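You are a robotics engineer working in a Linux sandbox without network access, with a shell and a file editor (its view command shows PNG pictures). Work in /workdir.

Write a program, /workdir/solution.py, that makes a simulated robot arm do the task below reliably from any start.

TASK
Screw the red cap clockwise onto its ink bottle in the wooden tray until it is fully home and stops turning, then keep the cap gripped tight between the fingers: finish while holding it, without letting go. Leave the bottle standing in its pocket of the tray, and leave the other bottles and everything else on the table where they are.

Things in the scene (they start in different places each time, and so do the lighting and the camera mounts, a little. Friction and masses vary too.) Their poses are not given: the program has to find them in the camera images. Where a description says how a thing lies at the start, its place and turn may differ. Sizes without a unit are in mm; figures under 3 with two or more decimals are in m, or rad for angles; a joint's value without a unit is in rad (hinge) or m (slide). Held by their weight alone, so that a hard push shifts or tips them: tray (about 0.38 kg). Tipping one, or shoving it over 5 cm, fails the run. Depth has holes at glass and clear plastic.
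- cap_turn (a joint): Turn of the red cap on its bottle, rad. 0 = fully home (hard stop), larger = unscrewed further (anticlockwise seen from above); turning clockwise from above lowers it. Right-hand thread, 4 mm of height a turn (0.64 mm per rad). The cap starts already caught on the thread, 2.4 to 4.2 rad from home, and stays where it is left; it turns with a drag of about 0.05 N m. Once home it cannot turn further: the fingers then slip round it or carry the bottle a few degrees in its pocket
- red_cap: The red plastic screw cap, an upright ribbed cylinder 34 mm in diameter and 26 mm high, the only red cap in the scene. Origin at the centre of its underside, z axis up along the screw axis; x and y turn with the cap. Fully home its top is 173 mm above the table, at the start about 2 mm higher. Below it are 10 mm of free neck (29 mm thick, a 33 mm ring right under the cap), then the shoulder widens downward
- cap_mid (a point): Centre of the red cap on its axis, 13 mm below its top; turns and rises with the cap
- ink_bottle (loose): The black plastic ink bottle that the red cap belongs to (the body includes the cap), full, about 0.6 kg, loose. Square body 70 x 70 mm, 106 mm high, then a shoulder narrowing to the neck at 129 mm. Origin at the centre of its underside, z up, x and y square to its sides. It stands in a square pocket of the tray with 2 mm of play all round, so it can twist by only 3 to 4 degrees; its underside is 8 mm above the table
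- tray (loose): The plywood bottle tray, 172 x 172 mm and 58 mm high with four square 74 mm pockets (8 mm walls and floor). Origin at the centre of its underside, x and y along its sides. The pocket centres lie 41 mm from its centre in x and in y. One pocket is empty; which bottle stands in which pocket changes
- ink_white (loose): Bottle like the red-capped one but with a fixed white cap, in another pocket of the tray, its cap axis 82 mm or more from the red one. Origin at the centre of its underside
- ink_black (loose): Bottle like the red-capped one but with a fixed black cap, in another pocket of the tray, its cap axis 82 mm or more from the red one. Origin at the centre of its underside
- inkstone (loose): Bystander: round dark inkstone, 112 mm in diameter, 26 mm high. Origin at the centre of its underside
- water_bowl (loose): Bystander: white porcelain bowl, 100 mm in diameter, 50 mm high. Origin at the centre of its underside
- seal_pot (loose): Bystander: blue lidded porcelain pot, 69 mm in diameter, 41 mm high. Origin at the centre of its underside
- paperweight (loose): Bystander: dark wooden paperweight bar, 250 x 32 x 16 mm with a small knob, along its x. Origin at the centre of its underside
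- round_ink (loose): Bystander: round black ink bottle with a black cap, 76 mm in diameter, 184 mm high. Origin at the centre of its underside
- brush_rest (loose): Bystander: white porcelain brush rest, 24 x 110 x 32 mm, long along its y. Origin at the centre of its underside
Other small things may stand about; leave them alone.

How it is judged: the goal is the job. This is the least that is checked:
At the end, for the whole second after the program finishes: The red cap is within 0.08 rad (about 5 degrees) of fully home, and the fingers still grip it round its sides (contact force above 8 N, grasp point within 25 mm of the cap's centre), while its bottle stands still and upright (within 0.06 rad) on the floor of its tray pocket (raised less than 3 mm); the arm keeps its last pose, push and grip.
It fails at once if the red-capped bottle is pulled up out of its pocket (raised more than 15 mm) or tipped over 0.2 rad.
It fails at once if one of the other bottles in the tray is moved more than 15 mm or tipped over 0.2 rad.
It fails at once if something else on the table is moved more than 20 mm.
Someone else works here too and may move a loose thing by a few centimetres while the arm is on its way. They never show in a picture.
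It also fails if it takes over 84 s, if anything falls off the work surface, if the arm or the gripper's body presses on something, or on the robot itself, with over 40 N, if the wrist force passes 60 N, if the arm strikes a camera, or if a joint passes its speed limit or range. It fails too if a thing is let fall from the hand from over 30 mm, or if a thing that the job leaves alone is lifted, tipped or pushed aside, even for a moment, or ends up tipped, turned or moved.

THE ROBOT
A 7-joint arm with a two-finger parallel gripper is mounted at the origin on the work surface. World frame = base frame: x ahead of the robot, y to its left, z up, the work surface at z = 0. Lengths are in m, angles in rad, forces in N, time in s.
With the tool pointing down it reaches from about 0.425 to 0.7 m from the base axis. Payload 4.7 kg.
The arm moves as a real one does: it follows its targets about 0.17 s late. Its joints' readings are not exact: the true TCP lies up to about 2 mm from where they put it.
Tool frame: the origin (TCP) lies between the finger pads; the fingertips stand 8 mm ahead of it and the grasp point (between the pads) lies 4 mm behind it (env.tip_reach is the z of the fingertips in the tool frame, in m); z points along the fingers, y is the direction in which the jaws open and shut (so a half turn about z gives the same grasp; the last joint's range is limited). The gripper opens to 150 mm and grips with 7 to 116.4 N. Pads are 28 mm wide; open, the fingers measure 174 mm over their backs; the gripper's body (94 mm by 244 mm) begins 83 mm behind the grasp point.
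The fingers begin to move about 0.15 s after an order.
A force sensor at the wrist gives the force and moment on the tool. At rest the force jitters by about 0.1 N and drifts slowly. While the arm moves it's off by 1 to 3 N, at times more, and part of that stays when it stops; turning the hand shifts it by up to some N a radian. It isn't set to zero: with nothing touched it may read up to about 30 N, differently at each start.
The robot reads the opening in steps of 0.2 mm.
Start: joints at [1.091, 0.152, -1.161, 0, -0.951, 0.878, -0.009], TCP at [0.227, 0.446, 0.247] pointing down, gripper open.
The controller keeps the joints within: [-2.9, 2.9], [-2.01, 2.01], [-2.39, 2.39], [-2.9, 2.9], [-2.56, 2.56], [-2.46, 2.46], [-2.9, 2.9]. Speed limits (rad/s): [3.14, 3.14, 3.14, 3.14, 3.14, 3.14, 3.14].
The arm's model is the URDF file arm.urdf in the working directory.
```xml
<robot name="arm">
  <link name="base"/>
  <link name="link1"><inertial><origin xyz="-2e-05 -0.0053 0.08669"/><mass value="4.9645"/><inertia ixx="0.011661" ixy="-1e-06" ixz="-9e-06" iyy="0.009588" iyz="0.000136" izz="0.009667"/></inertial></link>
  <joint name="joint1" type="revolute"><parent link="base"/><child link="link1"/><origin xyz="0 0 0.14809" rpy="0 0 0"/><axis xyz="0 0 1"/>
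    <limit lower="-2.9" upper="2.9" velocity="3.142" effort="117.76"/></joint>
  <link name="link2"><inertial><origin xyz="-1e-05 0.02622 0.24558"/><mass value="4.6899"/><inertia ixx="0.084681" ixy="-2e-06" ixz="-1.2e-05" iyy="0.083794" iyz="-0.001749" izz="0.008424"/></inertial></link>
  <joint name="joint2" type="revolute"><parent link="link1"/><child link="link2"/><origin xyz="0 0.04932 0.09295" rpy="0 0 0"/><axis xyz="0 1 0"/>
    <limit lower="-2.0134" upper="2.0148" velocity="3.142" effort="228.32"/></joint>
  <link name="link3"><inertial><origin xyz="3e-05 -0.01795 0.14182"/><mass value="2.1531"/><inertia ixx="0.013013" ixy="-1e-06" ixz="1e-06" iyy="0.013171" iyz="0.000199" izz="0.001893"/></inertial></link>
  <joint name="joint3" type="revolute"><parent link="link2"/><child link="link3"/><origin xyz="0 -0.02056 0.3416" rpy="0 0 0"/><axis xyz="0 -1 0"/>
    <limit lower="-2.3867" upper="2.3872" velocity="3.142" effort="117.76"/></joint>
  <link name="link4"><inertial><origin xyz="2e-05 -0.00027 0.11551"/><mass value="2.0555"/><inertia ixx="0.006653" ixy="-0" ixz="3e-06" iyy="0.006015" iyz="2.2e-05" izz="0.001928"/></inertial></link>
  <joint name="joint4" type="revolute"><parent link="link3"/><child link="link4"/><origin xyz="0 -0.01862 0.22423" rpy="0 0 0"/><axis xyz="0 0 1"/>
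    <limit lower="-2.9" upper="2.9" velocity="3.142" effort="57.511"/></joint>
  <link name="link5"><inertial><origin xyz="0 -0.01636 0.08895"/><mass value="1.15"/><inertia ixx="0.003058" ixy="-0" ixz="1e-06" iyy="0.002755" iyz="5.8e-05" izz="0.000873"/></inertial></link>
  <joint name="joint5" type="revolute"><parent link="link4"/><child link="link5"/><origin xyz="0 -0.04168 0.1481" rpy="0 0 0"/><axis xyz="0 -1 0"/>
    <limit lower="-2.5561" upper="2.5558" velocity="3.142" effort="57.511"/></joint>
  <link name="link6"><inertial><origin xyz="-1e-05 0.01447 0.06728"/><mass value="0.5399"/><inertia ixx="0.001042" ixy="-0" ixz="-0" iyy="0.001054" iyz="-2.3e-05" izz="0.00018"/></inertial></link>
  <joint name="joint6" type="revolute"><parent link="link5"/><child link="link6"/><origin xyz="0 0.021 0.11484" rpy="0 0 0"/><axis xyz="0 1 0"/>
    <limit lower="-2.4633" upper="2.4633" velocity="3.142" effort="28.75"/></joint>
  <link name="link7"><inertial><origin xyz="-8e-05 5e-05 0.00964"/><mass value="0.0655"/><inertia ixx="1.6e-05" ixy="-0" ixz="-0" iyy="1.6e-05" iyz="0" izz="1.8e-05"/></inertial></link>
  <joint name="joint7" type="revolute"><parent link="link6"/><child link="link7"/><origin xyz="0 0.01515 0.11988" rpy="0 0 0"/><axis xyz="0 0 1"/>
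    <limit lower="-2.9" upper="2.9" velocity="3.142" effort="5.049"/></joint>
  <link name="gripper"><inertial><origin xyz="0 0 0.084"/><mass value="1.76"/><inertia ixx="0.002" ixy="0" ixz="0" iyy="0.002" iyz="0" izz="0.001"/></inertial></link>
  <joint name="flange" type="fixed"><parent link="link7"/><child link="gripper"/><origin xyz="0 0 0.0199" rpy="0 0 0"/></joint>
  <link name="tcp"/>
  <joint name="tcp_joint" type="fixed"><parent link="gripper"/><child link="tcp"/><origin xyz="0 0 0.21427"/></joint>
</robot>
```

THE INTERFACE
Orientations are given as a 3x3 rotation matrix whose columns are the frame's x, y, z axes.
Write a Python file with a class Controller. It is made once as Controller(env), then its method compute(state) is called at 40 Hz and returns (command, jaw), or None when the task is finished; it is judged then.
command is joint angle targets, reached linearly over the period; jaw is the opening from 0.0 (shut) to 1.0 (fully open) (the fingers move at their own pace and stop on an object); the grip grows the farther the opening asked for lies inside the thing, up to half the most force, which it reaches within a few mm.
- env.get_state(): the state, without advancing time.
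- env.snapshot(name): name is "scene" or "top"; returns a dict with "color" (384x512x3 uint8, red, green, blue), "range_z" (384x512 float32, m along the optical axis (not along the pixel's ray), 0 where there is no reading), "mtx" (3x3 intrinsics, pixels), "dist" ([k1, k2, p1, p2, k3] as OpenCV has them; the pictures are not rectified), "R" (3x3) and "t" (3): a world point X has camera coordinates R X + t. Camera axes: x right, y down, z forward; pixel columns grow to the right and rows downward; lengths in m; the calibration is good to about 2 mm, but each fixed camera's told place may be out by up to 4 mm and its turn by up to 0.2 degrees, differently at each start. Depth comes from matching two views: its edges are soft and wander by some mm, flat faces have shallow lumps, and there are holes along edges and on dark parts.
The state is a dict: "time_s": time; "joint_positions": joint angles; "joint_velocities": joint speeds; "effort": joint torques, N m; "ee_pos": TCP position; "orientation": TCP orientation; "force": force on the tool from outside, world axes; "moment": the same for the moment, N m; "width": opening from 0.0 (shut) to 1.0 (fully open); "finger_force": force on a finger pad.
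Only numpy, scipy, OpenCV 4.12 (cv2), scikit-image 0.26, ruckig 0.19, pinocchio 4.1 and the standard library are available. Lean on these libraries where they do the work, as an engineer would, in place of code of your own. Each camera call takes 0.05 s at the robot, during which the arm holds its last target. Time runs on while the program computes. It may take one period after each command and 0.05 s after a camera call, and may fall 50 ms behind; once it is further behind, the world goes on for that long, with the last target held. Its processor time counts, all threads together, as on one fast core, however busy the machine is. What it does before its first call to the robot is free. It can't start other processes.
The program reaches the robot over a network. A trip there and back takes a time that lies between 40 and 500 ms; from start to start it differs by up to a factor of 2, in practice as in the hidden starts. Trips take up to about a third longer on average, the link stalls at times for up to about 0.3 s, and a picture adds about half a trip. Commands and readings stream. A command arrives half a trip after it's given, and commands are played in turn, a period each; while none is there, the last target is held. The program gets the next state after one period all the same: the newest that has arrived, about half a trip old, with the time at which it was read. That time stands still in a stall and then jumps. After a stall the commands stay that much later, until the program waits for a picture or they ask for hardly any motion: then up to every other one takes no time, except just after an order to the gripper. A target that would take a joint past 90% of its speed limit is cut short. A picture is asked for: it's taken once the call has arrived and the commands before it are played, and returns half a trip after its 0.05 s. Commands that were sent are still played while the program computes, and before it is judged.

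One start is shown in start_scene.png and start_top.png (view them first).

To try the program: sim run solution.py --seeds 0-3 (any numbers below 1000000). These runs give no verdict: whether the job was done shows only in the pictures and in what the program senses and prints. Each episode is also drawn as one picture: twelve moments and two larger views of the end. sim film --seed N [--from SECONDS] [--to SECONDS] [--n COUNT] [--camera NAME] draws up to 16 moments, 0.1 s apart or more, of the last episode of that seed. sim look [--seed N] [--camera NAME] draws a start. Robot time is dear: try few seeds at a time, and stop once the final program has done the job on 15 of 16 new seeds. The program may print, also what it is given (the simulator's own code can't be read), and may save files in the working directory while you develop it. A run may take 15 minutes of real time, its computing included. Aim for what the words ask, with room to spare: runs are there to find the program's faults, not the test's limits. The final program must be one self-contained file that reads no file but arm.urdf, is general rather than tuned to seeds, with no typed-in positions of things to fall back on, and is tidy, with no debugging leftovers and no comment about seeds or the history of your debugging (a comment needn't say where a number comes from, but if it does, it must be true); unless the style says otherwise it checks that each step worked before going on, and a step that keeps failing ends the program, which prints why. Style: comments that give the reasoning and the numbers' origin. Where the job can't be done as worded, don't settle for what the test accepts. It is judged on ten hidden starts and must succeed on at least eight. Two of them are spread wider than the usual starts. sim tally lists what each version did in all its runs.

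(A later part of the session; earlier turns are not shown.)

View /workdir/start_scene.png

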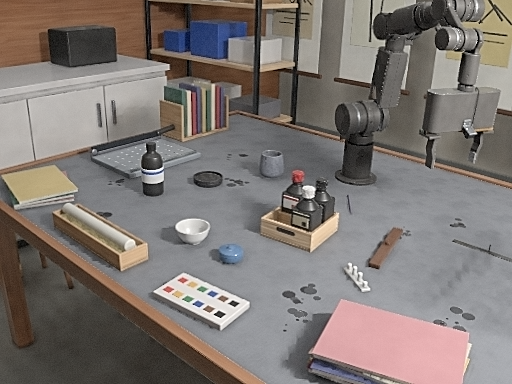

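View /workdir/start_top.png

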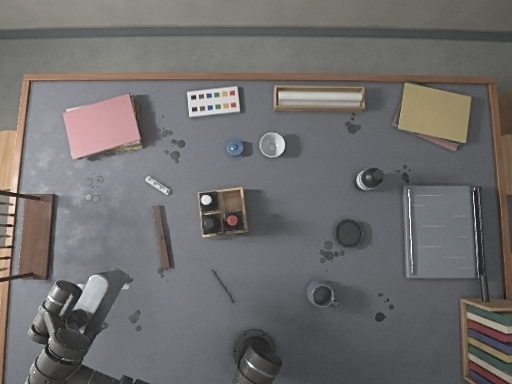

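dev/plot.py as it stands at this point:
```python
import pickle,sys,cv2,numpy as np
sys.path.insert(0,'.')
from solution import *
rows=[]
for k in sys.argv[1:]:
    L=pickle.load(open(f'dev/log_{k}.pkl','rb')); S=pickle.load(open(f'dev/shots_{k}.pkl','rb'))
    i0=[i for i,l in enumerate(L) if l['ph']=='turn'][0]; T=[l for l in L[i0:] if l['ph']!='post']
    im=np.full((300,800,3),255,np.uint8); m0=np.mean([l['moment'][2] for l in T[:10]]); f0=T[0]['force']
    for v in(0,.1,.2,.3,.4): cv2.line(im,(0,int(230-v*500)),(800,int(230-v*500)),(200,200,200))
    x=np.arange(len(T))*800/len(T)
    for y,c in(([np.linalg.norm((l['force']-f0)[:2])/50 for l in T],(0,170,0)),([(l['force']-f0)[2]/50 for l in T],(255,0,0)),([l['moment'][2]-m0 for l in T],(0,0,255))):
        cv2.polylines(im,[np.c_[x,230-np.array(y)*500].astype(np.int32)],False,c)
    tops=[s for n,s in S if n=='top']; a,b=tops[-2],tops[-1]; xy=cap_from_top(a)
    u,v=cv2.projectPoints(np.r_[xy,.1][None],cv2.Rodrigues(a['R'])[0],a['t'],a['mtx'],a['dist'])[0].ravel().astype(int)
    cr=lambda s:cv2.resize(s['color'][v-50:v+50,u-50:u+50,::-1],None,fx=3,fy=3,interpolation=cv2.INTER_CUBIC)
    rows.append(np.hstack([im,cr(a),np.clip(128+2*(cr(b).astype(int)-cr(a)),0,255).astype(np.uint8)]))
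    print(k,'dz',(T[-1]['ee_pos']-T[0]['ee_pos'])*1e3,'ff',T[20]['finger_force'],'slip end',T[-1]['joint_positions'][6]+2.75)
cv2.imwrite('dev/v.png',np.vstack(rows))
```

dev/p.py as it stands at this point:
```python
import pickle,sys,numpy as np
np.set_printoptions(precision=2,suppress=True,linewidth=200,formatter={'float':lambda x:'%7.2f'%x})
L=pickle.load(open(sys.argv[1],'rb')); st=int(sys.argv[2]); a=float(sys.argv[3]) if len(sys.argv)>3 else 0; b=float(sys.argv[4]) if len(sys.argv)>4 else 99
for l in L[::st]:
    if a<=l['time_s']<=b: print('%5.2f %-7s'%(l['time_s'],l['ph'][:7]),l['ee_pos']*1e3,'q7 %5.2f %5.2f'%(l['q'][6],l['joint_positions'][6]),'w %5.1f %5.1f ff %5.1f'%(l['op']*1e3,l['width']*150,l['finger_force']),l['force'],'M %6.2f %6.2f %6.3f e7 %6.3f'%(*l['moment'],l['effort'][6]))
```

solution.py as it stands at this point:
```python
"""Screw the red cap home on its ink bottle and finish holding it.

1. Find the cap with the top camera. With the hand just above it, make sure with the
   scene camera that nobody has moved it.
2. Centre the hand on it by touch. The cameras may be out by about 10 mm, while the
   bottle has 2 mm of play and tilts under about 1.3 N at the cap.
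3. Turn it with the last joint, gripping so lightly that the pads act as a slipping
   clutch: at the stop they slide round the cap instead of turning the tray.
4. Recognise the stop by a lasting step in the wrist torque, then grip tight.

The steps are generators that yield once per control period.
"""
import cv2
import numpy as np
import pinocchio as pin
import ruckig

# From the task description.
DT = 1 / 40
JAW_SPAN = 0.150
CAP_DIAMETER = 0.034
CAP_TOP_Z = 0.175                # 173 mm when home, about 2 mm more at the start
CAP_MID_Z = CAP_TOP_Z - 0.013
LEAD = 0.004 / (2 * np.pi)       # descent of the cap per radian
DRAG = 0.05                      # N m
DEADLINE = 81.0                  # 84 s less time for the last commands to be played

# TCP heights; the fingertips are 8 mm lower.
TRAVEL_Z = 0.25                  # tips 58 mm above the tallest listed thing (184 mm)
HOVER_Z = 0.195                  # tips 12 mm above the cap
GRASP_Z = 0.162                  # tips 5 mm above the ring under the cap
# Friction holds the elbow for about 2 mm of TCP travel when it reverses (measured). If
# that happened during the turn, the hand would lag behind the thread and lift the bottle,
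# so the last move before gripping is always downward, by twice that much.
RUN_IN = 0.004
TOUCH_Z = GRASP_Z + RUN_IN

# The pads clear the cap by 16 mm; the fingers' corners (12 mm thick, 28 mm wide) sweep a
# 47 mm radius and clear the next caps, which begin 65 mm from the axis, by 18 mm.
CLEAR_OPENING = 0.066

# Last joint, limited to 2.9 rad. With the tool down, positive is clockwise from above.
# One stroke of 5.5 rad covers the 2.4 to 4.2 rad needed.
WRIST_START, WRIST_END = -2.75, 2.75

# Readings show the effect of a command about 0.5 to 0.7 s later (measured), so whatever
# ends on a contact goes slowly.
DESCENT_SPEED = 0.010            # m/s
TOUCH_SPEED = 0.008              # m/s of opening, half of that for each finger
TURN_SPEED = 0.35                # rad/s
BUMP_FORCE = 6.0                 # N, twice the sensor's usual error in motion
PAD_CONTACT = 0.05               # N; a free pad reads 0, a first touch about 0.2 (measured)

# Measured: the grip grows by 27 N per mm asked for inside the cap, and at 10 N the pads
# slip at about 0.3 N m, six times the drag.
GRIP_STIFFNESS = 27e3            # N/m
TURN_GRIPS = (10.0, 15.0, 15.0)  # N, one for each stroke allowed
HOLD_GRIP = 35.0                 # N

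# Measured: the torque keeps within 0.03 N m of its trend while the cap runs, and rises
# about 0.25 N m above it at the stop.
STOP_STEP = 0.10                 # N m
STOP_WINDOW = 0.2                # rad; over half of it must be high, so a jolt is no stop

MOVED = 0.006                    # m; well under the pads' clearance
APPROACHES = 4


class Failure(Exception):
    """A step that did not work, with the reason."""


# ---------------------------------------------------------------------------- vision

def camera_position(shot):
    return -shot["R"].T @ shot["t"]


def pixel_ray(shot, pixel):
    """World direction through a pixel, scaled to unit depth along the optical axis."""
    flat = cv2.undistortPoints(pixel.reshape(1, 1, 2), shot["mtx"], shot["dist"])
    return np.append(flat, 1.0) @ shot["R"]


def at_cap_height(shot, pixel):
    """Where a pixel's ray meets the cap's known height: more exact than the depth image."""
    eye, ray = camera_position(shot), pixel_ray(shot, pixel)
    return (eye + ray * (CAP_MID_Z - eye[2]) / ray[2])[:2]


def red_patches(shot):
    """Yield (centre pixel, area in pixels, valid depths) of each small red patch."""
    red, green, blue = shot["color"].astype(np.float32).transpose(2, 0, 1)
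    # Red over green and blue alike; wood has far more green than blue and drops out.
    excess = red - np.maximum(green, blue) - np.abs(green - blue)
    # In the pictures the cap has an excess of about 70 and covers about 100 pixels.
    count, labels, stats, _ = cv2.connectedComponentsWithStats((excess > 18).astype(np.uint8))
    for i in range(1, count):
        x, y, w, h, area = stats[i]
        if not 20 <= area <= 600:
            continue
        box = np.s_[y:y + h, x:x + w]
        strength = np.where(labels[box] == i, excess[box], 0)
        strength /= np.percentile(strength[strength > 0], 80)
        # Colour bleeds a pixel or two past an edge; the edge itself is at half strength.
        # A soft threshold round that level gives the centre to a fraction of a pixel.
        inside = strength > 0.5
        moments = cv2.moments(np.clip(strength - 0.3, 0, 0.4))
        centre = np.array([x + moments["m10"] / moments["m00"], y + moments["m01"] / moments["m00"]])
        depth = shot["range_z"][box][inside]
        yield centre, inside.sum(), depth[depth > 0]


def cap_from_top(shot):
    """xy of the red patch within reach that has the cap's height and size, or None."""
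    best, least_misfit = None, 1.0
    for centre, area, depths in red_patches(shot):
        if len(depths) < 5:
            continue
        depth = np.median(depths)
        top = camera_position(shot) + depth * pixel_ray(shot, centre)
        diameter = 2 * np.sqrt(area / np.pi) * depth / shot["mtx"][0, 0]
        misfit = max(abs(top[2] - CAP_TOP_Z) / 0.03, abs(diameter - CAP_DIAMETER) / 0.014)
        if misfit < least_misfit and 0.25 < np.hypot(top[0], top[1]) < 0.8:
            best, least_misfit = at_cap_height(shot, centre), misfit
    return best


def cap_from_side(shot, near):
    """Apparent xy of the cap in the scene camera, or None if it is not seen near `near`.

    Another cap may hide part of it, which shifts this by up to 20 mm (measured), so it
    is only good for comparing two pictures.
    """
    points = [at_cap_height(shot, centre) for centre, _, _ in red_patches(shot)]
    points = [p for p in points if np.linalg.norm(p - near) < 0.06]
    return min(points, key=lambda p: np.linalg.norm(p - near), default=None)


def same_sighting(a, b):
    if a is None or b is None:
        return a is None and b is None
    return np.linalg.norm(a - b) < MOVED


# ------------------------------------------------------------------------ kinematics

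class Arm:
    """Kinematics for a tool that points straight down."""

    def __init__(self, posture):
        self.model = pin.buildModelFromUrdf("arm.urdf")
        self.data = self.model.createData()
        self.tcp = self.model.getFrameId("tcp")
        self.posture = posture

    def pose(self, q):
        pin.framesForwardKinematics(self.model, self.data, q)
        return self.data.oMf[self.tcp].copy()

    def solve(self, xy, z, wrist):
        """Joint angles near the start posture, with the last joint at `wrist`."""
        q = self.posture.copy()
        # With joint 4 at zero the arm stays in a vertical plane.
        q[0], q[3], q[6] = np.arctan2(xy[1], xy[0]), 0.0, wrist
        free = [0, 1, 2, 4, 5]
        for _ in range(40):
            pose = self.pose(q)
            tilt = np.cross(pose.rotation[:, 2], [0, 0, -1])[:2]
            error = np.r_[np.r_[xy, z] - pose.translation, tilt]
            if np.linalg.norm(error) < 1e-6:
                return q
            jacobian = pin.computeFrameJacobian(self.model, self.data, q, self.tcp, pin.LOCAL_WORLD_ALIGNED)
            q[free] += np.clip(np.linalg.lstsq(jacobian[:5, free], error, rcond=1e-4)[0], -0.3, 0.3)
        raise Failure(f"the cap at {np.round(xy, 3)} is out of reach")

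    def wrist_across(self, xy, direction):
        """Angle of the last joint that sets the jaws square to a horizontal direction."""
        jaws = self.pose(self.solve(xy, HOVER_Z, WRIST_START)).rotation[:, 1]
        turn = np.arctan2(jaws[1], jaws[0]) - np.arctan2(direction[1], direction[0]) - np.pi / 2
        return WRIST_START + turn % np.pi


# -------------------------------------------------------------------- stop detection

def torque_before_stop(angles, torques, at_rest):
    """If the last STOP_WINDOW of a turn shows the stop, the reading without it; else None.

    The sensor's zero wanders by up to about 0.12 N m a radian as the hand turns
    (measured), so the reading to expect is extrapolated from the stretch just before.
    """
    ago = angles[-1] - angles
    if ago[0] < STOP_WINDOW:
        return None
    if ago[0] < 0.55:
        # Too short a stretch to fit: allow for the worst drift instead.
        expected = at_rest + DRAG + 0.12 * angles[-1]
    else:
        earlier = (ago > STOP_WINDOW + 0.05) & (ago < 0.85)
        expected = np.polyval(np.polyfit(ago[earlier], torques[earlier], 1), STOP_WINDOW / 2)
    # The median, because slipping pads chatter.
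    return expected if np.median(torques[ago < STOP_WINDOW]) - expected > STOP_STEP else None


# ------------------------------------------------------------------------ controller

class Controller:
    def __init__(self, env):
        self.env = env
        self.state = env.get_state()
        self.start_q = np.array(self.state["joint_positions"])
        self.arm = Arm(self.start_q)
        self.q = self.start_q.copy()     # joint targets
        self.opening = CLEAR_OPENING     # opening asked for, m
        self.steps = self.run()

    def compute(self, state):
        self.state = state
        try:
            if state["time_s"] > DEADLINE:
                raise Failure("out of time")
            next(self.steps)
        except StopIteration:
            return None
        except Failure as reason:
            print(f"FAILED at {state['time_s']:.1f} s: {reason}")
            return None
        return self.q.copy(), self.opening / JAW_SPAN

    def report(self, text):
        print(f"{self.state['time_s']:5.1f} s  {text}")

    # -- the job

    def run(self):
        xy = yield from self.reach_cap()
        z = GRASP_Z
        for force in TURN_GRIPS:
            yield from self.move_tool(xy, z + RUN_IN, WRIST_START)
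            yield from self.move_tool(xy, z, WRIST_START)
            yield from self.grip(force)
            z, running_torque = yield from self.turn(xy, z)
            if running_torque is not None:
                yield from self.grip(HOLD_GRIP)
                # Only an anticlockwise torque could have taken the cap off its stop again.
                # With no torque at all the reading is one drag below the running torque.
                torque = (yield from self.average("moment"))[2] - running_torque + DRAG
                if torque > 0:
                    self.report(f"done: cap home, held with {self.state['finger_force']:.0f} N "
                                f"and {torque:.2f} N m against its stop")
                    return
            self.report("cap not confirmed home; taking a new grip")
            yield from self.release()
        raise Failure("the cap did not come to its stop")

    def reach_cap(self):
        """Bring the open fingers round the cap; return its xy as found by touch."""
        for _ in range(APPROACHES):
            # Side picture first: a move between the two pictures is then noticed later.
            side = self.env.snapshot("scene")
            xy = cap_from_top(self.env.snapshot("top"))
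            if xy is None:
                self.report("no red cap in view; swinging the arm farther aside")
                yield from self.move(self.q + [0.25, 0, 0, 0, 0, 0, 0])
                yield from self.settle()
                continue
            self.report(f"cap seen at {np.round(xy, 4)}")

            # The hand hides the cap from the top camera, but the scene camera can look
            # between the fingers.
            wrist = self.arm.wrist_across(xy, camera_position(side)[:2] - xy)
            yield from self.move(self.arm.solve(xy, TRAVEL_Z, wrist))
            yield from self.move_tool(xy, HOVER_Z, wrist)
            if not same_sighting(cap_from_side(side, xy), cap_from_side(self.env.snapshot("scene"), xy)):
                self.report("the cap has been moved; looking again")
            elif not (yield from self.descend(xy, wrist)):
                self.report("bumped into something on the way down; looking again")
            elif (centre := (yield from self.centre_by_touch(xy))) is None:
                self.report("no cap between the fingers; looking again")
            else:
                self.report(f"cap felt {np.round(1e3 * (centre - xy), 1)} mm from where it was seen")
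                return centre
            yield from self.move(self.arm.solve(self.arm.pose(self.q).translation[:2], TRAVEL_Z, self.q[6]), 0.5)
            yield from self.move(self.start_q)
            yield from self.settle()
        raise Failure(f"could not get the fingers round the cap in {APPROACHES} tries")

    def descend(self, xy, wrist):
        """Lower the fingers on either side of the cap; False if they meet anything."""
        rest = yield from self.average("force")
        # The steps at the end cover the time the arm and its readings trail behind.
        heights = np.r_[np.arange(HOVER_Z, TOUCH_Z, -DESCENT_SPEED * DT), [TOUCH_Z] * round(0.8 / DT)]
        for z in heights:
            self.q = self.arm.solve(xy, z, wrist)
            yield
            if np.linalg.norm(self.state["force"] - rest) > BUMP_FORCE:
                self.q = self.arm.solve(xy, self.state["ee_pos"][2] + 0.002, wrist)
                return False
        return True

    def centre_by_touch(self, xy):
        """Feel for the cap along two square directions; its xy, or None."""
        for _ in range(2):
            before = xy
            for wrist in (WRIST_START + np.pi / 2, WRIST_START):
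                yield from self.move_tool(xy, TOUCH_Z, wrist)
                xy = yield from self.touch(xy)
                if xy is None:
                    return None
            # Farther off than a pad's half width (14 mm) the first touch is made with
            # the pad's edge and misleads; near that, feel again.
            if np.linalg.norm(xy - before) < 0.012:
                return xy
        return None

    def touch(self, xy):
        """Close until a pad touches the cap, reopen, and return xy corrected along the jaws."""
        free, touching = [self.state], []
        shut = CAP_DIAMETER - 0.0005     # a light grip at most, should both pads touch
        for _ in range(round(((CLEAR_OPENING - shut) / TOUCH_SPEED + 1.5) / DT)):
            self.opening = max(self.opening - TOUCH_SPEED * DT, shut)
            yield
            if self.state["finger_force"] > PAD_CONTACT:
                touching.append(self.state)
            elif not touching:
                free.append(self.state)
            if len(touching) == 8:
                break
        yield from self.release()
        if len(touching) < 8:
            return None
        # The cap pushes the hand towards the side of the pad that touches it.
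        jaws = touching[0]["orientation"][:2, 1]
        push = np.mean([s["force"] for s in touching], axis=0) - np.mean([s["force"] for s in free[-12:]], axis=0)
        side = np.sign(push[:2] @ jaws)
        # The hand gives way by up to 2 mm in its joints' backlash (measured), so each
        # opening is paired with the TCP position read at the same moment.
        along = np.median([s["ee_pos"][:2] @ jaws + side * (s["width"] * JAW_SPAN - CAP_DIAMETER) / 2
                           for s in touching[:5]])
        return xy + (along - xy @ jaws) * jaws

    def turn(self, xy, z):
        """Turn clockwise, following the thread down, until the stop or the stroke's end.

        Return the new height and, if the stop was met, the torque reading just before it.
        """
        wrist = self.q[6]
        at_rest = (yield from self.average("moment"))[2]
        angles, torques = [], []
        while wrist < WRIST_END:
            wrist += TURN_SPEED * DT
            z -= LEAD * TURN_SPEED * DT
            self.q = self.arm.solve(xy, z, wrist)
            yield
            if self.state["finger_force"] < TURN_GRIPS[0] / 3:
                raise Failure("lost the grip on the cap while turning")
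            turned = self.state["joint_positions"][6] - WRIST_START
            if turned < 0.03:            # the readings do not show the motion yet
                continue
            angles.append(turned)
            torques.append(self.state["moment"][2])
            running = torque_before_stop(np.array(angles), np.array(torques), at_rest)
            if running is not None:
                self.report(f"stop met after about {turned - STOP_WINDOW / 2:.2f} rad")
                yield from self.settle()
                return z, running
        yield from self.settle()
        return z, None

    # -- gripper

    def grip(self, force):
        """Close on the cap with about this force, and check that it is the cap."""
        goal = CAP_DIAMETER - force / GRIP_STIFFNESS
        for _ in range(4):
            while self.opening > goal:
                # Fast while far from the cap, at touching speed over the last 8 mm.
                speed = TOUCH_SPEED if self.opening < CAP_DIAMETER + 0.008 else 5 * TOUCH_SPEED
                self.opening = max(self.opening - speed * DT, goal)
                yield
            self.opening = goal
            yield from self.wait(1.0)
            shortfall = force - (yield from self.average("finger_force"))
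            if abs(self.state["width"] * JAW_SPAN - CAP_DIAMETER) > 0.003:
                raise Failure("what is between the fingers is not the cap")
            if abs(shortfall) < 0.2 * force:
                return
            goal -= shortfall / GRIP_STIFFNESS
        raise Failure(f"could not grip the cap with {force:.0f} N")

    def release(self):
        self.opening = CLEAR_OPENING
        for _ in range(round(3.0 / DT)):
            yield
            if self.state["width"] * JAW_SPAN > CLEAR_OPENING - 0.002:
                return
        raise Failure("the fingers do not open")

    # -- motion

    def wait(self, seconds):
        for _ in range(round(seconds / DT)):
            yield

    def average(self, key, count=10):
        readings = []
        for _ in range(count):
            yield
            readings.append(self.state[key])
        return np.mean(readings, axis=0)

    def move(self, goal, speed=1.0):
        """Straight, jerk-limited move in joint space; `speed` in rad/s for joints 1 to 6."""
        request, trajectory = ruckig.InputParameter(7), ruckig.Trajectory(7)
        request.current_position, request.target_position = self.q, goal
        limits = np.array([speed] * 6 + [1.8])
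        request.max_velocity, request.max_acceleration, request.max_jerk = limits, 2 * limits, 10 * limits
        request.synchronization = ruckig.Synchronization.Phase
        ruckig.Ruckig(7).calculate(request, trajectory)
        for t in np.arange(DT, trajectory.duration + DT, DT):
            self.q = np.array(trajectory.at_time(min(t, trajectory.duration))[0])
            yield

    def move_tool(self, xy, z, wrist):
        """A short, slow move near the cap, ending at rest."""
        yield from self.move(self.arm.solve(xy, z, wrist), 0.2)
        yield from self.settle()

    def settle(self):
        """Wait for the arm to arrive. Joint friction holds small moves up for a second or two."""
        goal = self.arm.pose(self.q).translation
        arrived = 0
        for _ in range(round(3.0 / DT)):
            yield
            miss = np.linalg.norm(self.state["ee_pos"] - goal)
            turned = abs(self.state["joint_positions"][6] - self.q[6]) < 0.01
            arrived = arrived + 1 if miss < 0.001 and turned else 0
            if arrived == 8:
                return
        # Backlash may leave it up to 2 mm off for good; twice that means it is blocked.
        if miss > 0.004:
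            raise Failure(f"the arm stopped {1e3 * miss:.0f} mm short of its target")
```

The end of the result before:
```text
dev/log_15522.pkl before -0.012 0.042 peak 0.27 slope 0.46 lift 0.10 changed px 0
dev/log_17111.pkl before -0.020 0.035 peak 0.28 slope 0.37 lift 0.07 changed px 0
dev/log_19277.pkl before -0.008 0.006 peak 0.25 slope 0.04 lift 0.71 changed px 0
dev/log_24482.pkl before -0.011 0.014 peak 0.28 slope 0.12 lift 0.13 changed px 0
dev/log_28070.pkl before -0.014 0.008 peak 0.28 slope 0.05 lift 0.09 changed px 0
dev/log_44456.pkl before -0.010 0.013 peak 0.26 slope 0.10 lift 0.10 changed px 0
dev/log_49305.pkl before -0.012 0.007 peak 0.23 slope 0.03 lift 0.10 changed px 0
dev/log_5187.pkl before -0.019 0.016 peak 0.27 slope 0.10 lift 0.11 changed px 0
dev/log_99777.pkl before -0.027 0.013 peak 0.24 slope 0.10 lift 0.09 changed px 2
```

```bash
cd /workdir; python - <<'E'
import pickle,numpy as np,glob,cv2
rows=[]
for f in sorted(glob.glob('dev/log_[0-9]*.pkl')):
    L=pickle.load(open(f,'rb')); T=[l for l in L if l['ph']=='turn']
    a=np.array([l['joint_positions'][6] for l in T])+2.75; m=np.array([l['moment'][2] for l in T]); e=np.array([l['effort'][6] for l in T])
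    im=np.full((400,500,3),255,np.uint8)
    for v in np.arange(-.4,1.1,.2): cv2.line(im,(0,int(280-v*250)),(500,int(280-v*250)),(200,200,200))
    for y,c in((e,(255,0,0)),(m-m[0],(0,0,255))): cv2.polylines(im,[np.c_[a*110,280-y*250].astype(np.int32)],False,c)
    rows.append(im); ok=a>.03; a=a[ok]; e=e[ok]; S=[]
    for i in range(len(a)):
        ago=a[i]-a[:i+1]; t=e[:i+1]
        if ago[0]>.45: S.append(np.median(t[ago<.2])-np.median(t[(ago>.25)&(ago<.85)]))
    S=np.array(S); j=np.argmax(S>.12); print(f,S[:j-15].min().round(3),S[:j-15].max().round(3),S.max().round(3))
cv2.imwrite('dev/v.png',np.vstack([np.hstack(rows[i:i+3]) for i in(0,3,6)]))
E
```

View /workdir/dev/v.png

```text
dev/log_15522.pkl -0.04 0.054 0.289
dev/log_17111.pkl -0.059 0.05 0.328
dev/log_19277.pkl -0.05 0.058 0.305
dev/log_24482.pkl -0.031 0.03 0.348
dev/log_28070.pkl -0.039 0.043 0.3
dev/log_44456.pkl -0.04 0.05 0.334
dev/log_49305.pkl -0.036 0.031 0.229
dev/log_5187.pkl -0.073 0.046 0.336
dev/log_99777.pkl -0.058 0.062 0.241
```

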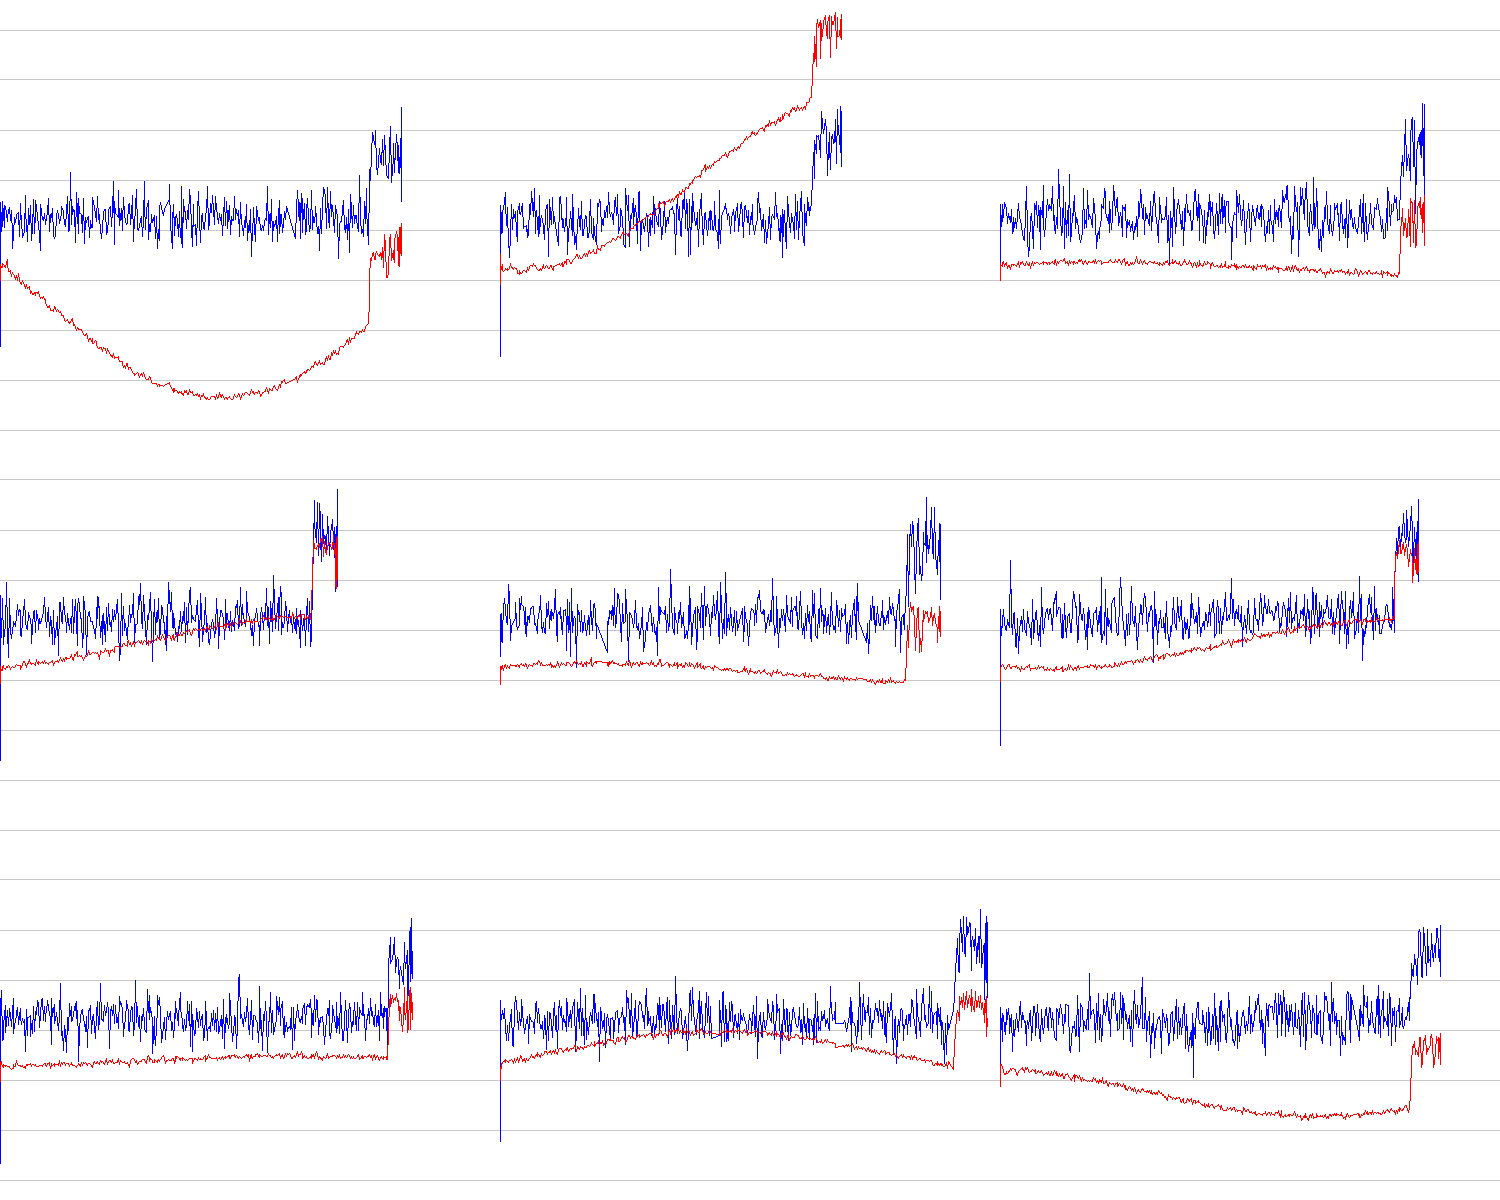

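```bash
cd /workdir; cat > dev/patch.py <<'E'
s=open('solution.py').read()
def rep(a,b):
    global s
    assert s.count(a)==1,a
    s=s.replace(a,b)
def between(a,b,new):
    global s
    i=s.index(a); j=s.index(b,i); s=s[:i]+new+s[j:]
rep("a lasting step in the wrist torque","a lasting step in that joint's torque")
rep("DRAG = 0.05                      # N m\n","")
rep("six times the drag","six times the thread's drag")
between("# Measured: the torque keeps","APPROACHES",'''# The stop is read from the last joint's torque, because the wrist sensor's zero wanders
# by up to 0.5 N m a radian as the hand turns. The joint's torque stays level while the cap
# runs, jitters by about 0.06 N m, and rises by 0.2 to 0.35 N m at the stop (all measured).
STOP_STEP = 0.12                 # N m
STOP_READINGS = 24               # 0.2 rad of turning; their median jitters by under 0.02 N m
RUNNING_READINGS = 120           # the first radian, well short of the earliest stop

# Half the pads' clearance; the hand's shadow alone shifts a sighting by up to 4 mm (measured).
MOVED = 0.008
''')
between("def torque_before_stop","# ------------------------------------------------------------------------ controller",'''def torque_rise(torques):
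    """How far the latest torque readings lie above the level of the freely running cap."""
    if len(torques) < 3 * STOP_READINGS:
        return 0.0
    # Medians, because slipping pads chatter and a brief jolt is no stop.
    running = np.median(torques[:-STOP_READINGS][:RUNNING_READINGS])
    return np.median(torques[-STOP_READINGS:]) - running


''')
between("        z = GRASP_Z\n","    def reach_cap",'''        z, torques = GRASP_Z, []
        for force in TURN_GRIPS:
            yield from self.move_tool(xy, z + RUN_IN, WRIST_START)
            yield from self.move_tool(xy, z, WRIST_START)
            yield from self.grip(force)
            z, home = yield from self.turn(xy, z, torques)
            if home:
                # The hand stays as it is, so the cap remains pressed against its stop.
                yield from self.grip(HOLD_GRIP)
                self.report(f"done: cap home and held with {self.state['finger_force']:.0f} N")
                return
            self.report("no stop within this stroke; taking a new grip")
            yield from self.release()
        raise Failure("the cap did not come to its stop")

''')
between("    def turn(self","    # -- gripper",'''    def turn(self, xy, z, torques):
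        """Turn clockwise, following the thread down, until the stop or the stroke's end.

        Appends the joint's torque readings to `torques`. Returns the new height and
        whether the stop was met. By the time it is recognised and the arm has halted,
        the pads have slid some 0.3 rad round the cap, far more than the bottle can twist.
        """
        home, read_at = False, None
        while self.q[6] < WRIST_END and not home:
            z -= LEAD * TURN_SPEED * DT
            self.q = self.arm.solve(xy, z, self.q[6] + TURN_SPEED * DT)
            yield
            if self.state["finger_force"] < TURN_GRIPS[0] / 3:
                raise Failure("lost the grip on the cap while turning")
            turned = self.state["joint_positions"][6] - WRIST_START
            # Skip readings from before the motion, and those repeated by a stalled link.
            if turned > 0.03 and self.state["time_s"] != read_at:
                read_at = self.state["time_s"]
                torques.append(self.state["effort"][6])
                home = torque_rise(torques) > STOP_STEP
        if home:
            self.report(f"stop met within {turned:.2f} rad")
        yield from self.settle()
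        return z, home

''')
rep('''        for _ in range(APPROACHES):
''','''        last_xy = None
        for _ in range(APPROACHES):
''')
rep('''            self.report(f"cap seen at {np.round(xy, 4)}")
''','''            self.report(f"cap seen at {np.round(xy, 4)}")
            # If the top camera shows that the cap had not moved after all, the hand's
            # shadow misled the side view, and would do so again.
            unmoved, last_xy = same_sighting(xy, last_xy), xy
''')
rep('''            if not same_sighting(cap_from_side(side, xy), cap_from_side(self.env.snapshot("scene"), xy)):
                self.report("the cap has been moved; looking again")''','''            sightings = [cap_from_side(shot, xy) for shot in (side, self.env.snapshot("scene"))]
            if not (unmoved or same_sighting(*sightings)):
                self.report("the cap seems to have been moved; looking again")''')
rep('''            yield from self.move(self.arm.solve(self.arm.pose(self.q).translation[:2], TRAVEL_Z, self.q[6]), 0.5)
            yield from self.move(self.start_q)
            yield from self.settle()
''','''            yield from self.withdraw()
''')
rep('''    def descend(self''','''    def withdraw(self):
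        """Straight up, then back to the start pose, out of both cameras' way."""
        here = self.arm.pose(self.q).translation[:2]
        yield from self.move(self.arm.solve(here, TRAVEL_Z, self.q[6]), 0.5)
        yield from self.move(self.start_q)
        yield from self.settle()

    def descend(self''')
rep('''def same_sighting(a, b):
''','''def same_sighting(a, b):
    """Whether two sightings agree; None stands for a cap that was not seen."""
''')
open('solution.py','w').write(s)
E
python dev/patch.py
cat solution.py dev/wrap.py > dev/f.py; cat >> dev/f.py <<'E'
# forced faults: first look is 30 mm stale, later looks 9 mm off; short stroke
WRIST_END=-0.6
_ct=cap_from_top; _cs2=cap_from_side; cnt=[0,0]
def cap_from_top(shot):
    cnt[0]+=1; r=_ct(shot)
    return r+{1:np.array([.02,-.022]),2:np.array([-.006,.007])}.get(cnt[0],0)
def cap_from_side(shot,near):
    cnt[1]+=1; r=_cs2(shot,near)
    return r+np.array([.02,-.022]) if cnt[1]==1 else r
E
sim run dev/f.py --seeds 10-11 | tee dev/out; python dev/plot.py $(awk '$1=="log"{print $2}' dev/out)
```

View /workdir/dev/v.png

```text
seed 10: ran (61.24 s, 0.09 s of it while the program computed)
  peaks (forces smoothed over 0.04 s; joint_speed as a share of its limit): {'wrist_N': 12.06, 'joint_speed': 0.58}
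  printed:
      0.0 s  cap seen at [ 0.6776 -0.204 ]
       side [ 0.66232949 -0.17126891]
       side [ 0.66269054 -0.17067237]
      4.6 s  the cap seems to have been moved; looking again
      8.7 s  cap seen at [ 0.6516 -0.175 ]
       side [ 0.66231027 -0.1713342 ]
       side [ 0.66234753 -0.17107912]
     28.0 s  cap felt [ 6.6 -6.8] mm from where it was seen
     40.3 s  no stop within this stroke; taking a new grip
     51.4 s  stop met within 0.67 rad
     53.3 s  done: cap home and held with 31 N
    after [ 0.65737443 -0.18157251]
    log 15928
seed 11: ran (79.79 s)
  peaks (forces smoothed over 0.04 s; joint_speed as a share of its limit): {'wrist_N': 7.8, 'joint_speed': 0.58}
  printed:
      0.0 s  cap seen at [ 0.5243 -0.1154]
       side [ 0.50362274 -0.09762182]
       side [ 0.50459471 -0.09672714]
      4.2 s  the cap seems to have been moved; looking again
      8.0 s  cap seen at [ 0.4979 -0.087 ]
       side [ 0.50377668 -0.09740794]
       side [ 0.50387923 -0.09735511]
     40.7 s  cap felt [10.4 -6.4] mm from where it was seen
     53.0 s  no stop within this stroke; taking a new grip
     67.9 s  stop met within 1.89 rad
     72.3 s  done: cap home and held with 31 N
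    after [ 0.5045376  -0.09039804]
    log 44204
seed 10 drawn, picture: /workdir/pics/film_18_10.png
seed 11 drawn, picture: /workdir/pics/film_18_11.png
2 run
15928 dz [-0.07400486  0.10957108 -1.86846022] ff 9.553765654563904 slip end 0.7787434022106625
44204 dz [ 0.68871534  3.09737305 -2.08154218] ff 9.635302573442459 slip end 2.0472578052304526
```

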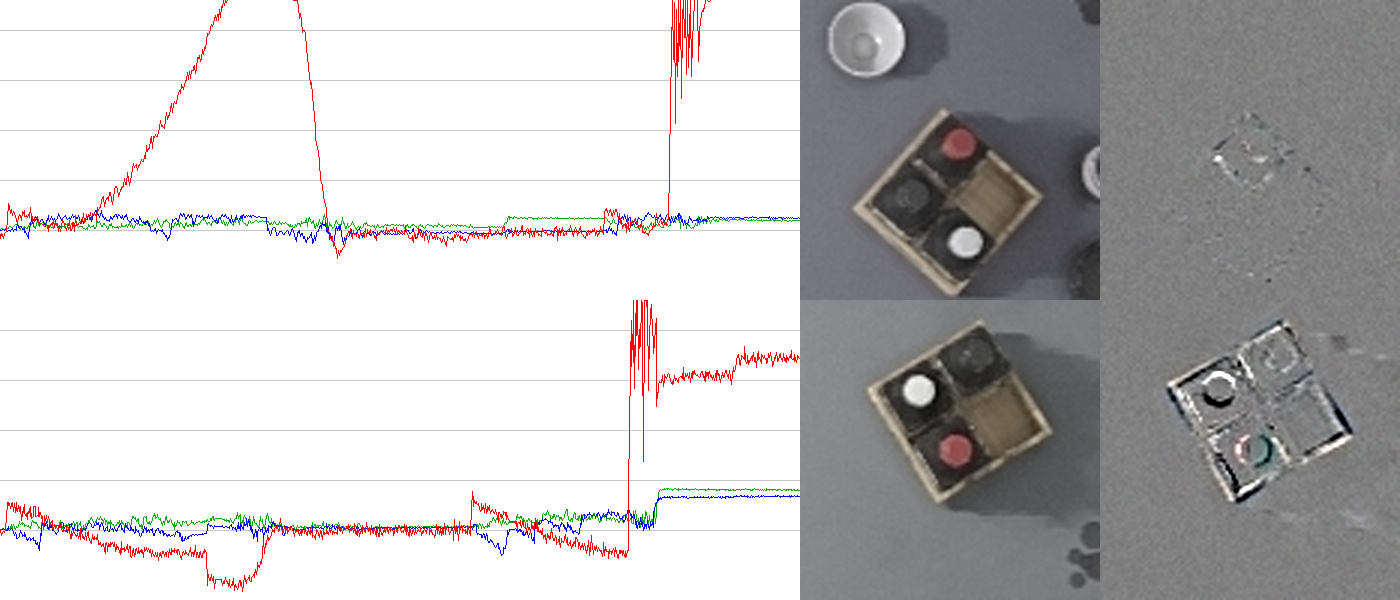

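```bash
cd /workdir; python - <<'E'
import pickle,numpy as np,glob
for f in sorted(glob.glob('dev/log_[0-9]*.pkl')):
    L=pickle.load(open(f,'rb')); T=[l for l in L if l['ph']=='turn']
    e=np.array([l['effort'][6] for l in T]); hi=np.array([np.median(e[i:i+16]) for i in range(len(e)-16)]).max()
    print(f,'op %.2f ff %.2f run %.3f slip step %.2f'%(T[-1]['op']*1e3,T[-1]['finger_force'],np.median(e[60:200]),hi-np.median(e[60:200])))
L=pickle.load(open('dev/log_99777.pkl','rb')); i=[i for i,l in enumerate(L) if l['ph']=='turn'][0]
for l in L[i-70:i-10:2]: print('%.2f %.2f %.2f %.2f'%(l['time_s'],l['op']*1e3,l['width']*150,l['finger_force']))
E
python dev/p.py dev/log_exp1.pkl 2 39.2 40.2;  python dev/p.py dev/log_44204.pkl 2 67.3 69.2
```

```text
dev/log_15522.pkl op 33.52 ff 9.55 run 0.251 slip step 0.34
dev/log_15928.pkl op 33.31 ff 14.70 run 0.255 slip step 0.46
dev/log_17111.pkl op 33.52 ff 9.54 run 0.244 slip step 0.33
dev/log_19277.pkl op 33.52 ff 9.43 run 0.251 slip step 0.32
dev/log_24482.pkl op 33.52 ff 9.47 run 0.241 slip step 0.38
dev/log_28070.pkl op 33.52 ff 9.52 run 0.236 slip step 0.31
dev/log_44204.pkl op 33.31 ff 14.80 run 0.246 slip step 0.58
dev/log_44456.pkl op 33.52 ff 9.59 run 0.254 slip step 0.33
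dev/log_49305.pkl op 33.52 ff 9.59 run 0.254 slip step 0.22
dev/log_5187.pkl op 33.52 ff 9.65 run 0.248 slip step 0.33
dev/log_99777.pkl op 33.52 ff 9.66 run 0.240 slip step 0.27
24.96 33.63 33.83 7.07
25.01 33.63 33.83 7.08
25.04 33.63 33.83 7.07
25.12 33.63 33.83 7.08
25.17 33.63 33.83 7.08
25.21 33.63 33.83 7.07
25.27 33.63 33.83 7.08
25.30 33.63 33.83 7.08
25.36 33.63 33.83 7.08
25.41 33.63 33.83 7.08
25.46 33.52 33.83 7.08
25.50 33.52 33.83 7.08
25.52 33.52 33.83 7.08
25.61 33.52 33.83 7.08
25.67 33.52 33.83 7.08
25.71 33.52 33.83 7.08
25.76 33.52 33.83 7.80
25.81 33.52 33.68 9.36
25.87 33.52 33.68 9.57
25.91 33.52 33.68 9.58
25.97 33.52 33.68 9.59
26.02 33.52 33.68 9.59
26.07 33.52 33.68 9.59
26.11 33.52 33.68 9.59
26.16 33.52 33.68 9.59
26.22 33.52 33.68 9.59
26.26 33.52 33.68 9.59
26.31 33.52 33.68 9.59
26.36 33.52 33.68 9.59
26.42 33.52 33.68 9.59
39.20 tight   [ 494.59   42.70  160.79] q7  1.24  1.24 w  32.8  33.7 ff   9.9 [   4.53    4.85   -7.55] M   0.09  -0.27  0.302 e7  0.571
39.25 tight   [ 494.62   42.74  160.79] q7  1.24  1.24 w  32.7  33.7 ff  10.3 [   4.54    4.86   -7.48] M   0.07  -0.27  0.304 e7  0.549
39.30 tight   [ 494.61   42.73  160.79] q7  1.24  1.24 w  32.6  33.7 ff  11.8 [   4.54    4.90   -7.51] M   0.07  -0.26  0.313 e7  0.630
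39.33 tight   [ 494.62   42.73  160.81] q7  1.24  1.24 w  32.5  33.7 ff  13.5 [   4.54    4.90   -7.47] M   0.08  -0.26  0.306 e7  0.632
39.40 tight   [ 494.63   42.73  160.81] q7  1.24  1.24 w  32.4  33.7 ff  16.7 [   4.57    4.80   -7.47] M   0.08  -0.25  0.326 e7  0.690
39.44 tight   [ 494.62   42.72  160.81] q7  1.24  1.24 w  32.3  33.5 ff  19.0 [   4.62    4.84   -7.53] M   0.07  -0.26  0.318 e7  0.587
39.48 tight   [ 494.62   42.73  160.80] q7  1.24  1.24 w  32.2  33.5 ff  21.2 [   4.59    4.86   -7.47] M   0.08  -0.26  0.310 e7  0.523
39.54 tight   [ 494.63   42.75  160.82] q7  1.24  1.24 w  32.1  33.5 ff  24.3 [   4.54    4.77   -7.49] M   0.08  -0.24  0.323 e7  0.585
39.60 tight   [ 494.63   42.73  160.81] q7  1.24  1.24 w  32.0  33.5 ff  27.2 [   4.59    4.93   -7.51] M   0.08  -0.26  0.330 e7  0.665
39.65 tight   [ 494.65   42.73  160.81] q7  1.24  1.24 w  31.9  33.4 ff  29.9 [   4.53    4.87   -7.53] M   0.08  -0.25  0.328 e7  0.658
39.70 tight   [ 494.64   42.73  160.81] q7  1.24  1.24 w  31.8  33.4 ff  32.7 [   4.59    4.82   -7.46] M   0.07  -0.26  0.333 e7  0.621
39.74 tight   [ 494.63   42.73  160.81] q7  1.24  1.24 w  31.7  33.4 ff  35.2 [   4.63    4.88   -7.52] M   0.08  -0.25  0.332 e7  0.651
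39.80 tight   [ 494.65   42.70  160.82] q7  1.24  1.24 w  31.6  33.4 ff  38.2 [   4.54    4.92   -7.55] M   0.08  -0.26  0.341 e7  0.620
39.85 tight   [ 494.64   42.74  160.83] q7  1.24  1.24 w  31.5  33.2 ff  41.0 [   4.62    4.85   -7.49] M   0.09  -0.26  0.352 e7  0.564
39.90 tight   [ 494.63   42.71  160.83] q7  1.24  1.24 w  31.4  33.2 ff  43.9 [   4.68    4.90   -7.57] M   0.08  -0.26  0.347 e7  0.685
39.94 tight   [ 494.67   42.73  160.83] q7  1.24  1.24 w  31.3  33.2 ff  46.5 [   4.67    4.95   -7.57] M   0.07  -0.26  0.354 e7  0.616
40.00 tight   [ 494.65   42.77  160.82] q7  1.24  1.24 w  31.2  33.2 ff  49.6 [   4.67    4.50   -7.44] M  -0.12  -0.28  0.344 e7  0.689
40.03 tight   [ 494.63   42.78  160.79] q7  1.24  1.24 w  31.1  33.1 ff  51.9 [   4.68    3.99   -7.45] M  -0.16  -0.28  0.347 e7  0.575
40.08 tight   [ 494.64   42.80  160.81] q7  1.24  1.24 w  31.0  33.1 ff  54.9 [   4.67    3.72   -7.59] M  -0.21  -0.28  0.347 e7  0.586
40.14 tight   [ 494.65   42.79  160.84] q7  1.24  1.24 w  30.9  33.1 ff  58.2 [   4.76    3.71   -7.50] M  -0.20  -0.29  0.352 e7  0.745
40.19 tight   [ 494.63   42.80  160.80] q7  1.24  1.24 w  30.8  33.1 ff  58.2 [   4.82    3.78   -7.38] M  -0.18  -0.29  0.355 e7  0.651
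67.32 turn    [ 508.11  -93.51  159.92] q7 -0.90 -1.08 w  33.3  33.7 ff  14.7 [  -5.50    4.14   -0.46] M   0.03   0.01 -0.016 e7  0.211
67.38 turn    [ 508.14  -93.50  159.93] q7 -0.89 -1.05 w  33.3  33.7 ff  14.7 [  -5.75    4.10   -0.45] M   0.04   0.02 -0.020 e7  0.335
67.42 turn    [ 508.11  -93.48  159.91] q7 -0.87 -1.04 w  33.3  33.7 ff  14.7 [  -5.66    4.54   -0.36] M   0.04   0.00 -0.026 e7  0.121
67.48 turn    [ 508.13  -93.44  159.91] q7 -0.85 -1.02 w  33.3  33.7 ff  14.7 [  -6.18    3.94   -0.92] M   0.05  -0.00 -0.015 e7  0.219
67.53 turn    [ 508.12  -93.44  159.90] q7 -0.83 -1.00 w  33.3  33.7 ff  14.7 [  -6.13    3.56   -0.53] M   0.04   0.01 -0.016 e7  0.249
67.58 turn    [ 508.11  -93.45  159.86] q7 -0.82 -0.99 w  33.3  33.7 ff  14.7 [  -6.16    3.90   -0.05] M   0.05  -0.01 -0.026 e7  0.212
67.62 turn    [ 508.12  -93.46  159.90] q7 -0.80 -0.97 w  33.3  33.7 ff  14.7 [  -6.09    4.22    0.65] M   0.05  -0.01 -0.015 e7  0.337
67.67 turn    [ 508.19  -93.43  159.88] q7 -0.78 -0.95 w  33.3  33.7 ff  14.7 [  -5.68    4.00    0.30] M  -0.00  -0.03  0.223 e7  0.466
67.72 turn    [ 508.20  -93.41  159.87] q7 -0.76 -0.94 w  33.3  33.7 ff  14.7 [  -6.08    3.92   -0.13] M   0.02  -0.03  0.446 e7  0.768
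67.78 turn    [ 508.47  -93.16  159.82] q7 -0.75 -0.92 w  33.3  33.7 ff  14.7 [  -4.96    3.84   -0.37] M   0.01  -0.00  0.417 e7  0.841
67.83 turn    [ 508.64  -92.92  159.83] q7 -0.73 -0.90 w  33.3  33.7 ff  14.7 [  -5.56    2.72   -0.12] M  -0.04  -0.05  0.515 e7  0.978
67.88 turn    [ 508.67  -92.68  159.82] q7 -0.71 -0.88 w  33.3  33.7 ff  14.7 [  -5.31    2.60   -0.84] M  -0.31  -0.03  0.434 e7  0.698
67.93 turn    [ 508.58  -92.52  159.81] q7 -0.70 -0.86 w  33.3  33.7 ff  14.7 [  -5.55    3.51   -0.81] M  -0.09  -0.05  0.414 e7  0.849
67.98 turn    [ 508.64  -92.44  159.82] q7 -0.70 -0.85 w  33.3  33.7 ff  14.7 [  -5.59    3.63   -0.90] M  -0.04  -0.02  0.348 e7  0.633
68.03 turn    [ 508.67  -92.36  159.84] q7 -0.70 -0.83 w  33.3  33.7 ff  14.7 [  -5.52    3.91   -1.40] M   0.10  -0.17  0.422 e7  0.826
68.08 turn    [ 508.93  -92.21  159.84] q7 -0.70 -0.82 w  33.3  33.7 ff  14.7 [  -5.49    3.63   -1.12] M  -0.07  -0.04  0.495 e7  0.823
68.13 turn    [ 509.11  -91.78  159.83] q7 -0.70 -0.80 w  33.3  33.7 ff  14.7 [  -5.15    4.78   -0.93] M   0.09  -0.13  0.425 e7  0.866
68.18 turn    [ 509.17  -91.61  159.84] q7 -0.70 -0.78 w  33.3  33.7 ff  14.7 [  -5.47    3.36   -1.53] M  -0.08  -0.09  0.476 e7  0.886
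68.23 turn    [ 509.14  -91.43  159.88] q7 -0.70 -0.76 w  33.3  33.7 ff  14.7 [  -5.62    2.73   -1.04] M  -0.23   0.00  0.488 e7  0.892
68.28 turn    [ 509.10  -91.14  159.85] q7 -0.70 -0.74 w  33.3  33.7 ff  14.7 [  -4.94    3.35   -0.68] M  -0.13   0.02  0.458 e7  0.755
68.33 turn    [ 509.02  -90.88  159.85] q7 -0.70 -0.73 w  33.3  33.7 ff  14.7 [  -5.28    4.71   -1.16] M   0.07  -0.02  0.305 e7  0.526
68.38 turn    [ 509.04  -90.67  159.85] q7 -0.70 -0.72 w  33.3  33.7 ff  14.8 [  -5.21    4.62   -0.84] M   0.10  -0.07  0.442 e7  0.871
68.42 turn    [ 509.13  -90.39  159.84] q7 -0.70 -0.71 w  33.3  33.7 ff  14.7 [  -5.41    3.57   -1.21] M  -0.10  -0.08  0.478 e7  0.789
68.48 turn    [ 509.24  -89.94  159.85] q7 -0.70 -0.71 w  33.3  33.7 ff  14.7 [  -5.76    3.07   -1.41] M  -0.23  -0.07  0.411 e7  0.650
68.53 turn    [ 509.27  -89.72  159.79] q7 -0.70 -0.71 w  33.3  33.7 ff  14.7 [  -5.78    2.85    0.31] M  -0.27  -0.06  0.400 e7  0.753
68.58 turn    [ 509.24  -89.85  159.80] q7 -0.70 -0.71 w  33.3  33.7 ff  14.8 [  -5.23    6.15    1.11] M   0.50  -0.17  0.450 e7  0.803
68.62 turn    [ 509.08  -90.01  159.80] q7 -0.70 -0.70 w  33.3  33.7 ff  14.8 [  -5.37    7.35    1.29] M   0.77  -0.22  0.301 e7  0.621
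68.68 turn    [ 509.09  -90.19  159.81] q7 -0.70 -0.70 w  33.3  33.7 ff  14.8 [  -5.13    8.12    1.29] M   1.02  -0.22  0.318 e7  0.696
68.73 turn    [ 509.09  -90.15  159.83] q7 -0.70 -0.70 w  33.3  33.7 ff  14.8 [  -4.95    8.48    1.66] M   1.07  -0.23  0.322 e7  0.654
68.77 turn    [ 509.11  -90.18  159.83] q7 -0.70 -0.70 w  33.3  33.7 ff  14.8 [  -4.89    8.46    1.46] M   1.08  -0.23  0.321 e7  0.613
68.83 turn    [ 509.06  -90.21  159.82] q7 -0.70 -0.70 w  33.3  33.7 ff  14.8 [  -4.97    8.52    1.66] M   1.08  -0.24  0.313 e7  0.757
68.88 turn    [ 509.10  -90.21  159.84] q7 -0.70 -0.70 w  33.3  33.7 ff  14.8 [  -4.96    8.66    1.59] M   1.10  -0.23  0.337 e7  0.654
68.93 turn    [ 509.11  -90.17  159.82] q7 -0.70 -0.70 w  33.3  33.7 ff  14.8 [  -4.98    8.64    1.66] M   1.10  -0.23  0.329 e7  0.618
68.97 turn    [ 509.08  -90.18  159.81] q7 -0.70 -0.70 w  33.3  33.7 ff  14.8 [  -4.89    8.61    1.65] M   1.10  -0.24  0.336 e7  0.672
69.03 turn    [ 509.06  -90.19  159.82] q7 -0.70 -0.70 w  33.3  33.7 ff  14.8 [  -4.96    8.55    1.67] M   1.11  -0.23  0.337 e7  0.592
69.08 turn    [ 509.05  -90.20  159.80] q7 -0.70 -0.70 w  33.3  33.7 ff  14.8 [  -4.97    8.60    1.52] M   1.11  -0.22  0.326 e7  0.708
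69.13 turn    [ 509.08  -90.20  159.81] q7 -0.70 -0.70 w  33.3  33.7 ff  14.8 [  -4.82    8.57    1.68] M   1.10  -0.24  0.317 e7  0.637
69.17 turn    [ 509.04  -90.16  159.80] q7 -0.70 -0.70 w  33.3  33.7 ff  14.8 [  -4.93    8.52    1.63] M   1.10  -0.23  0.320 e7  0.672
```

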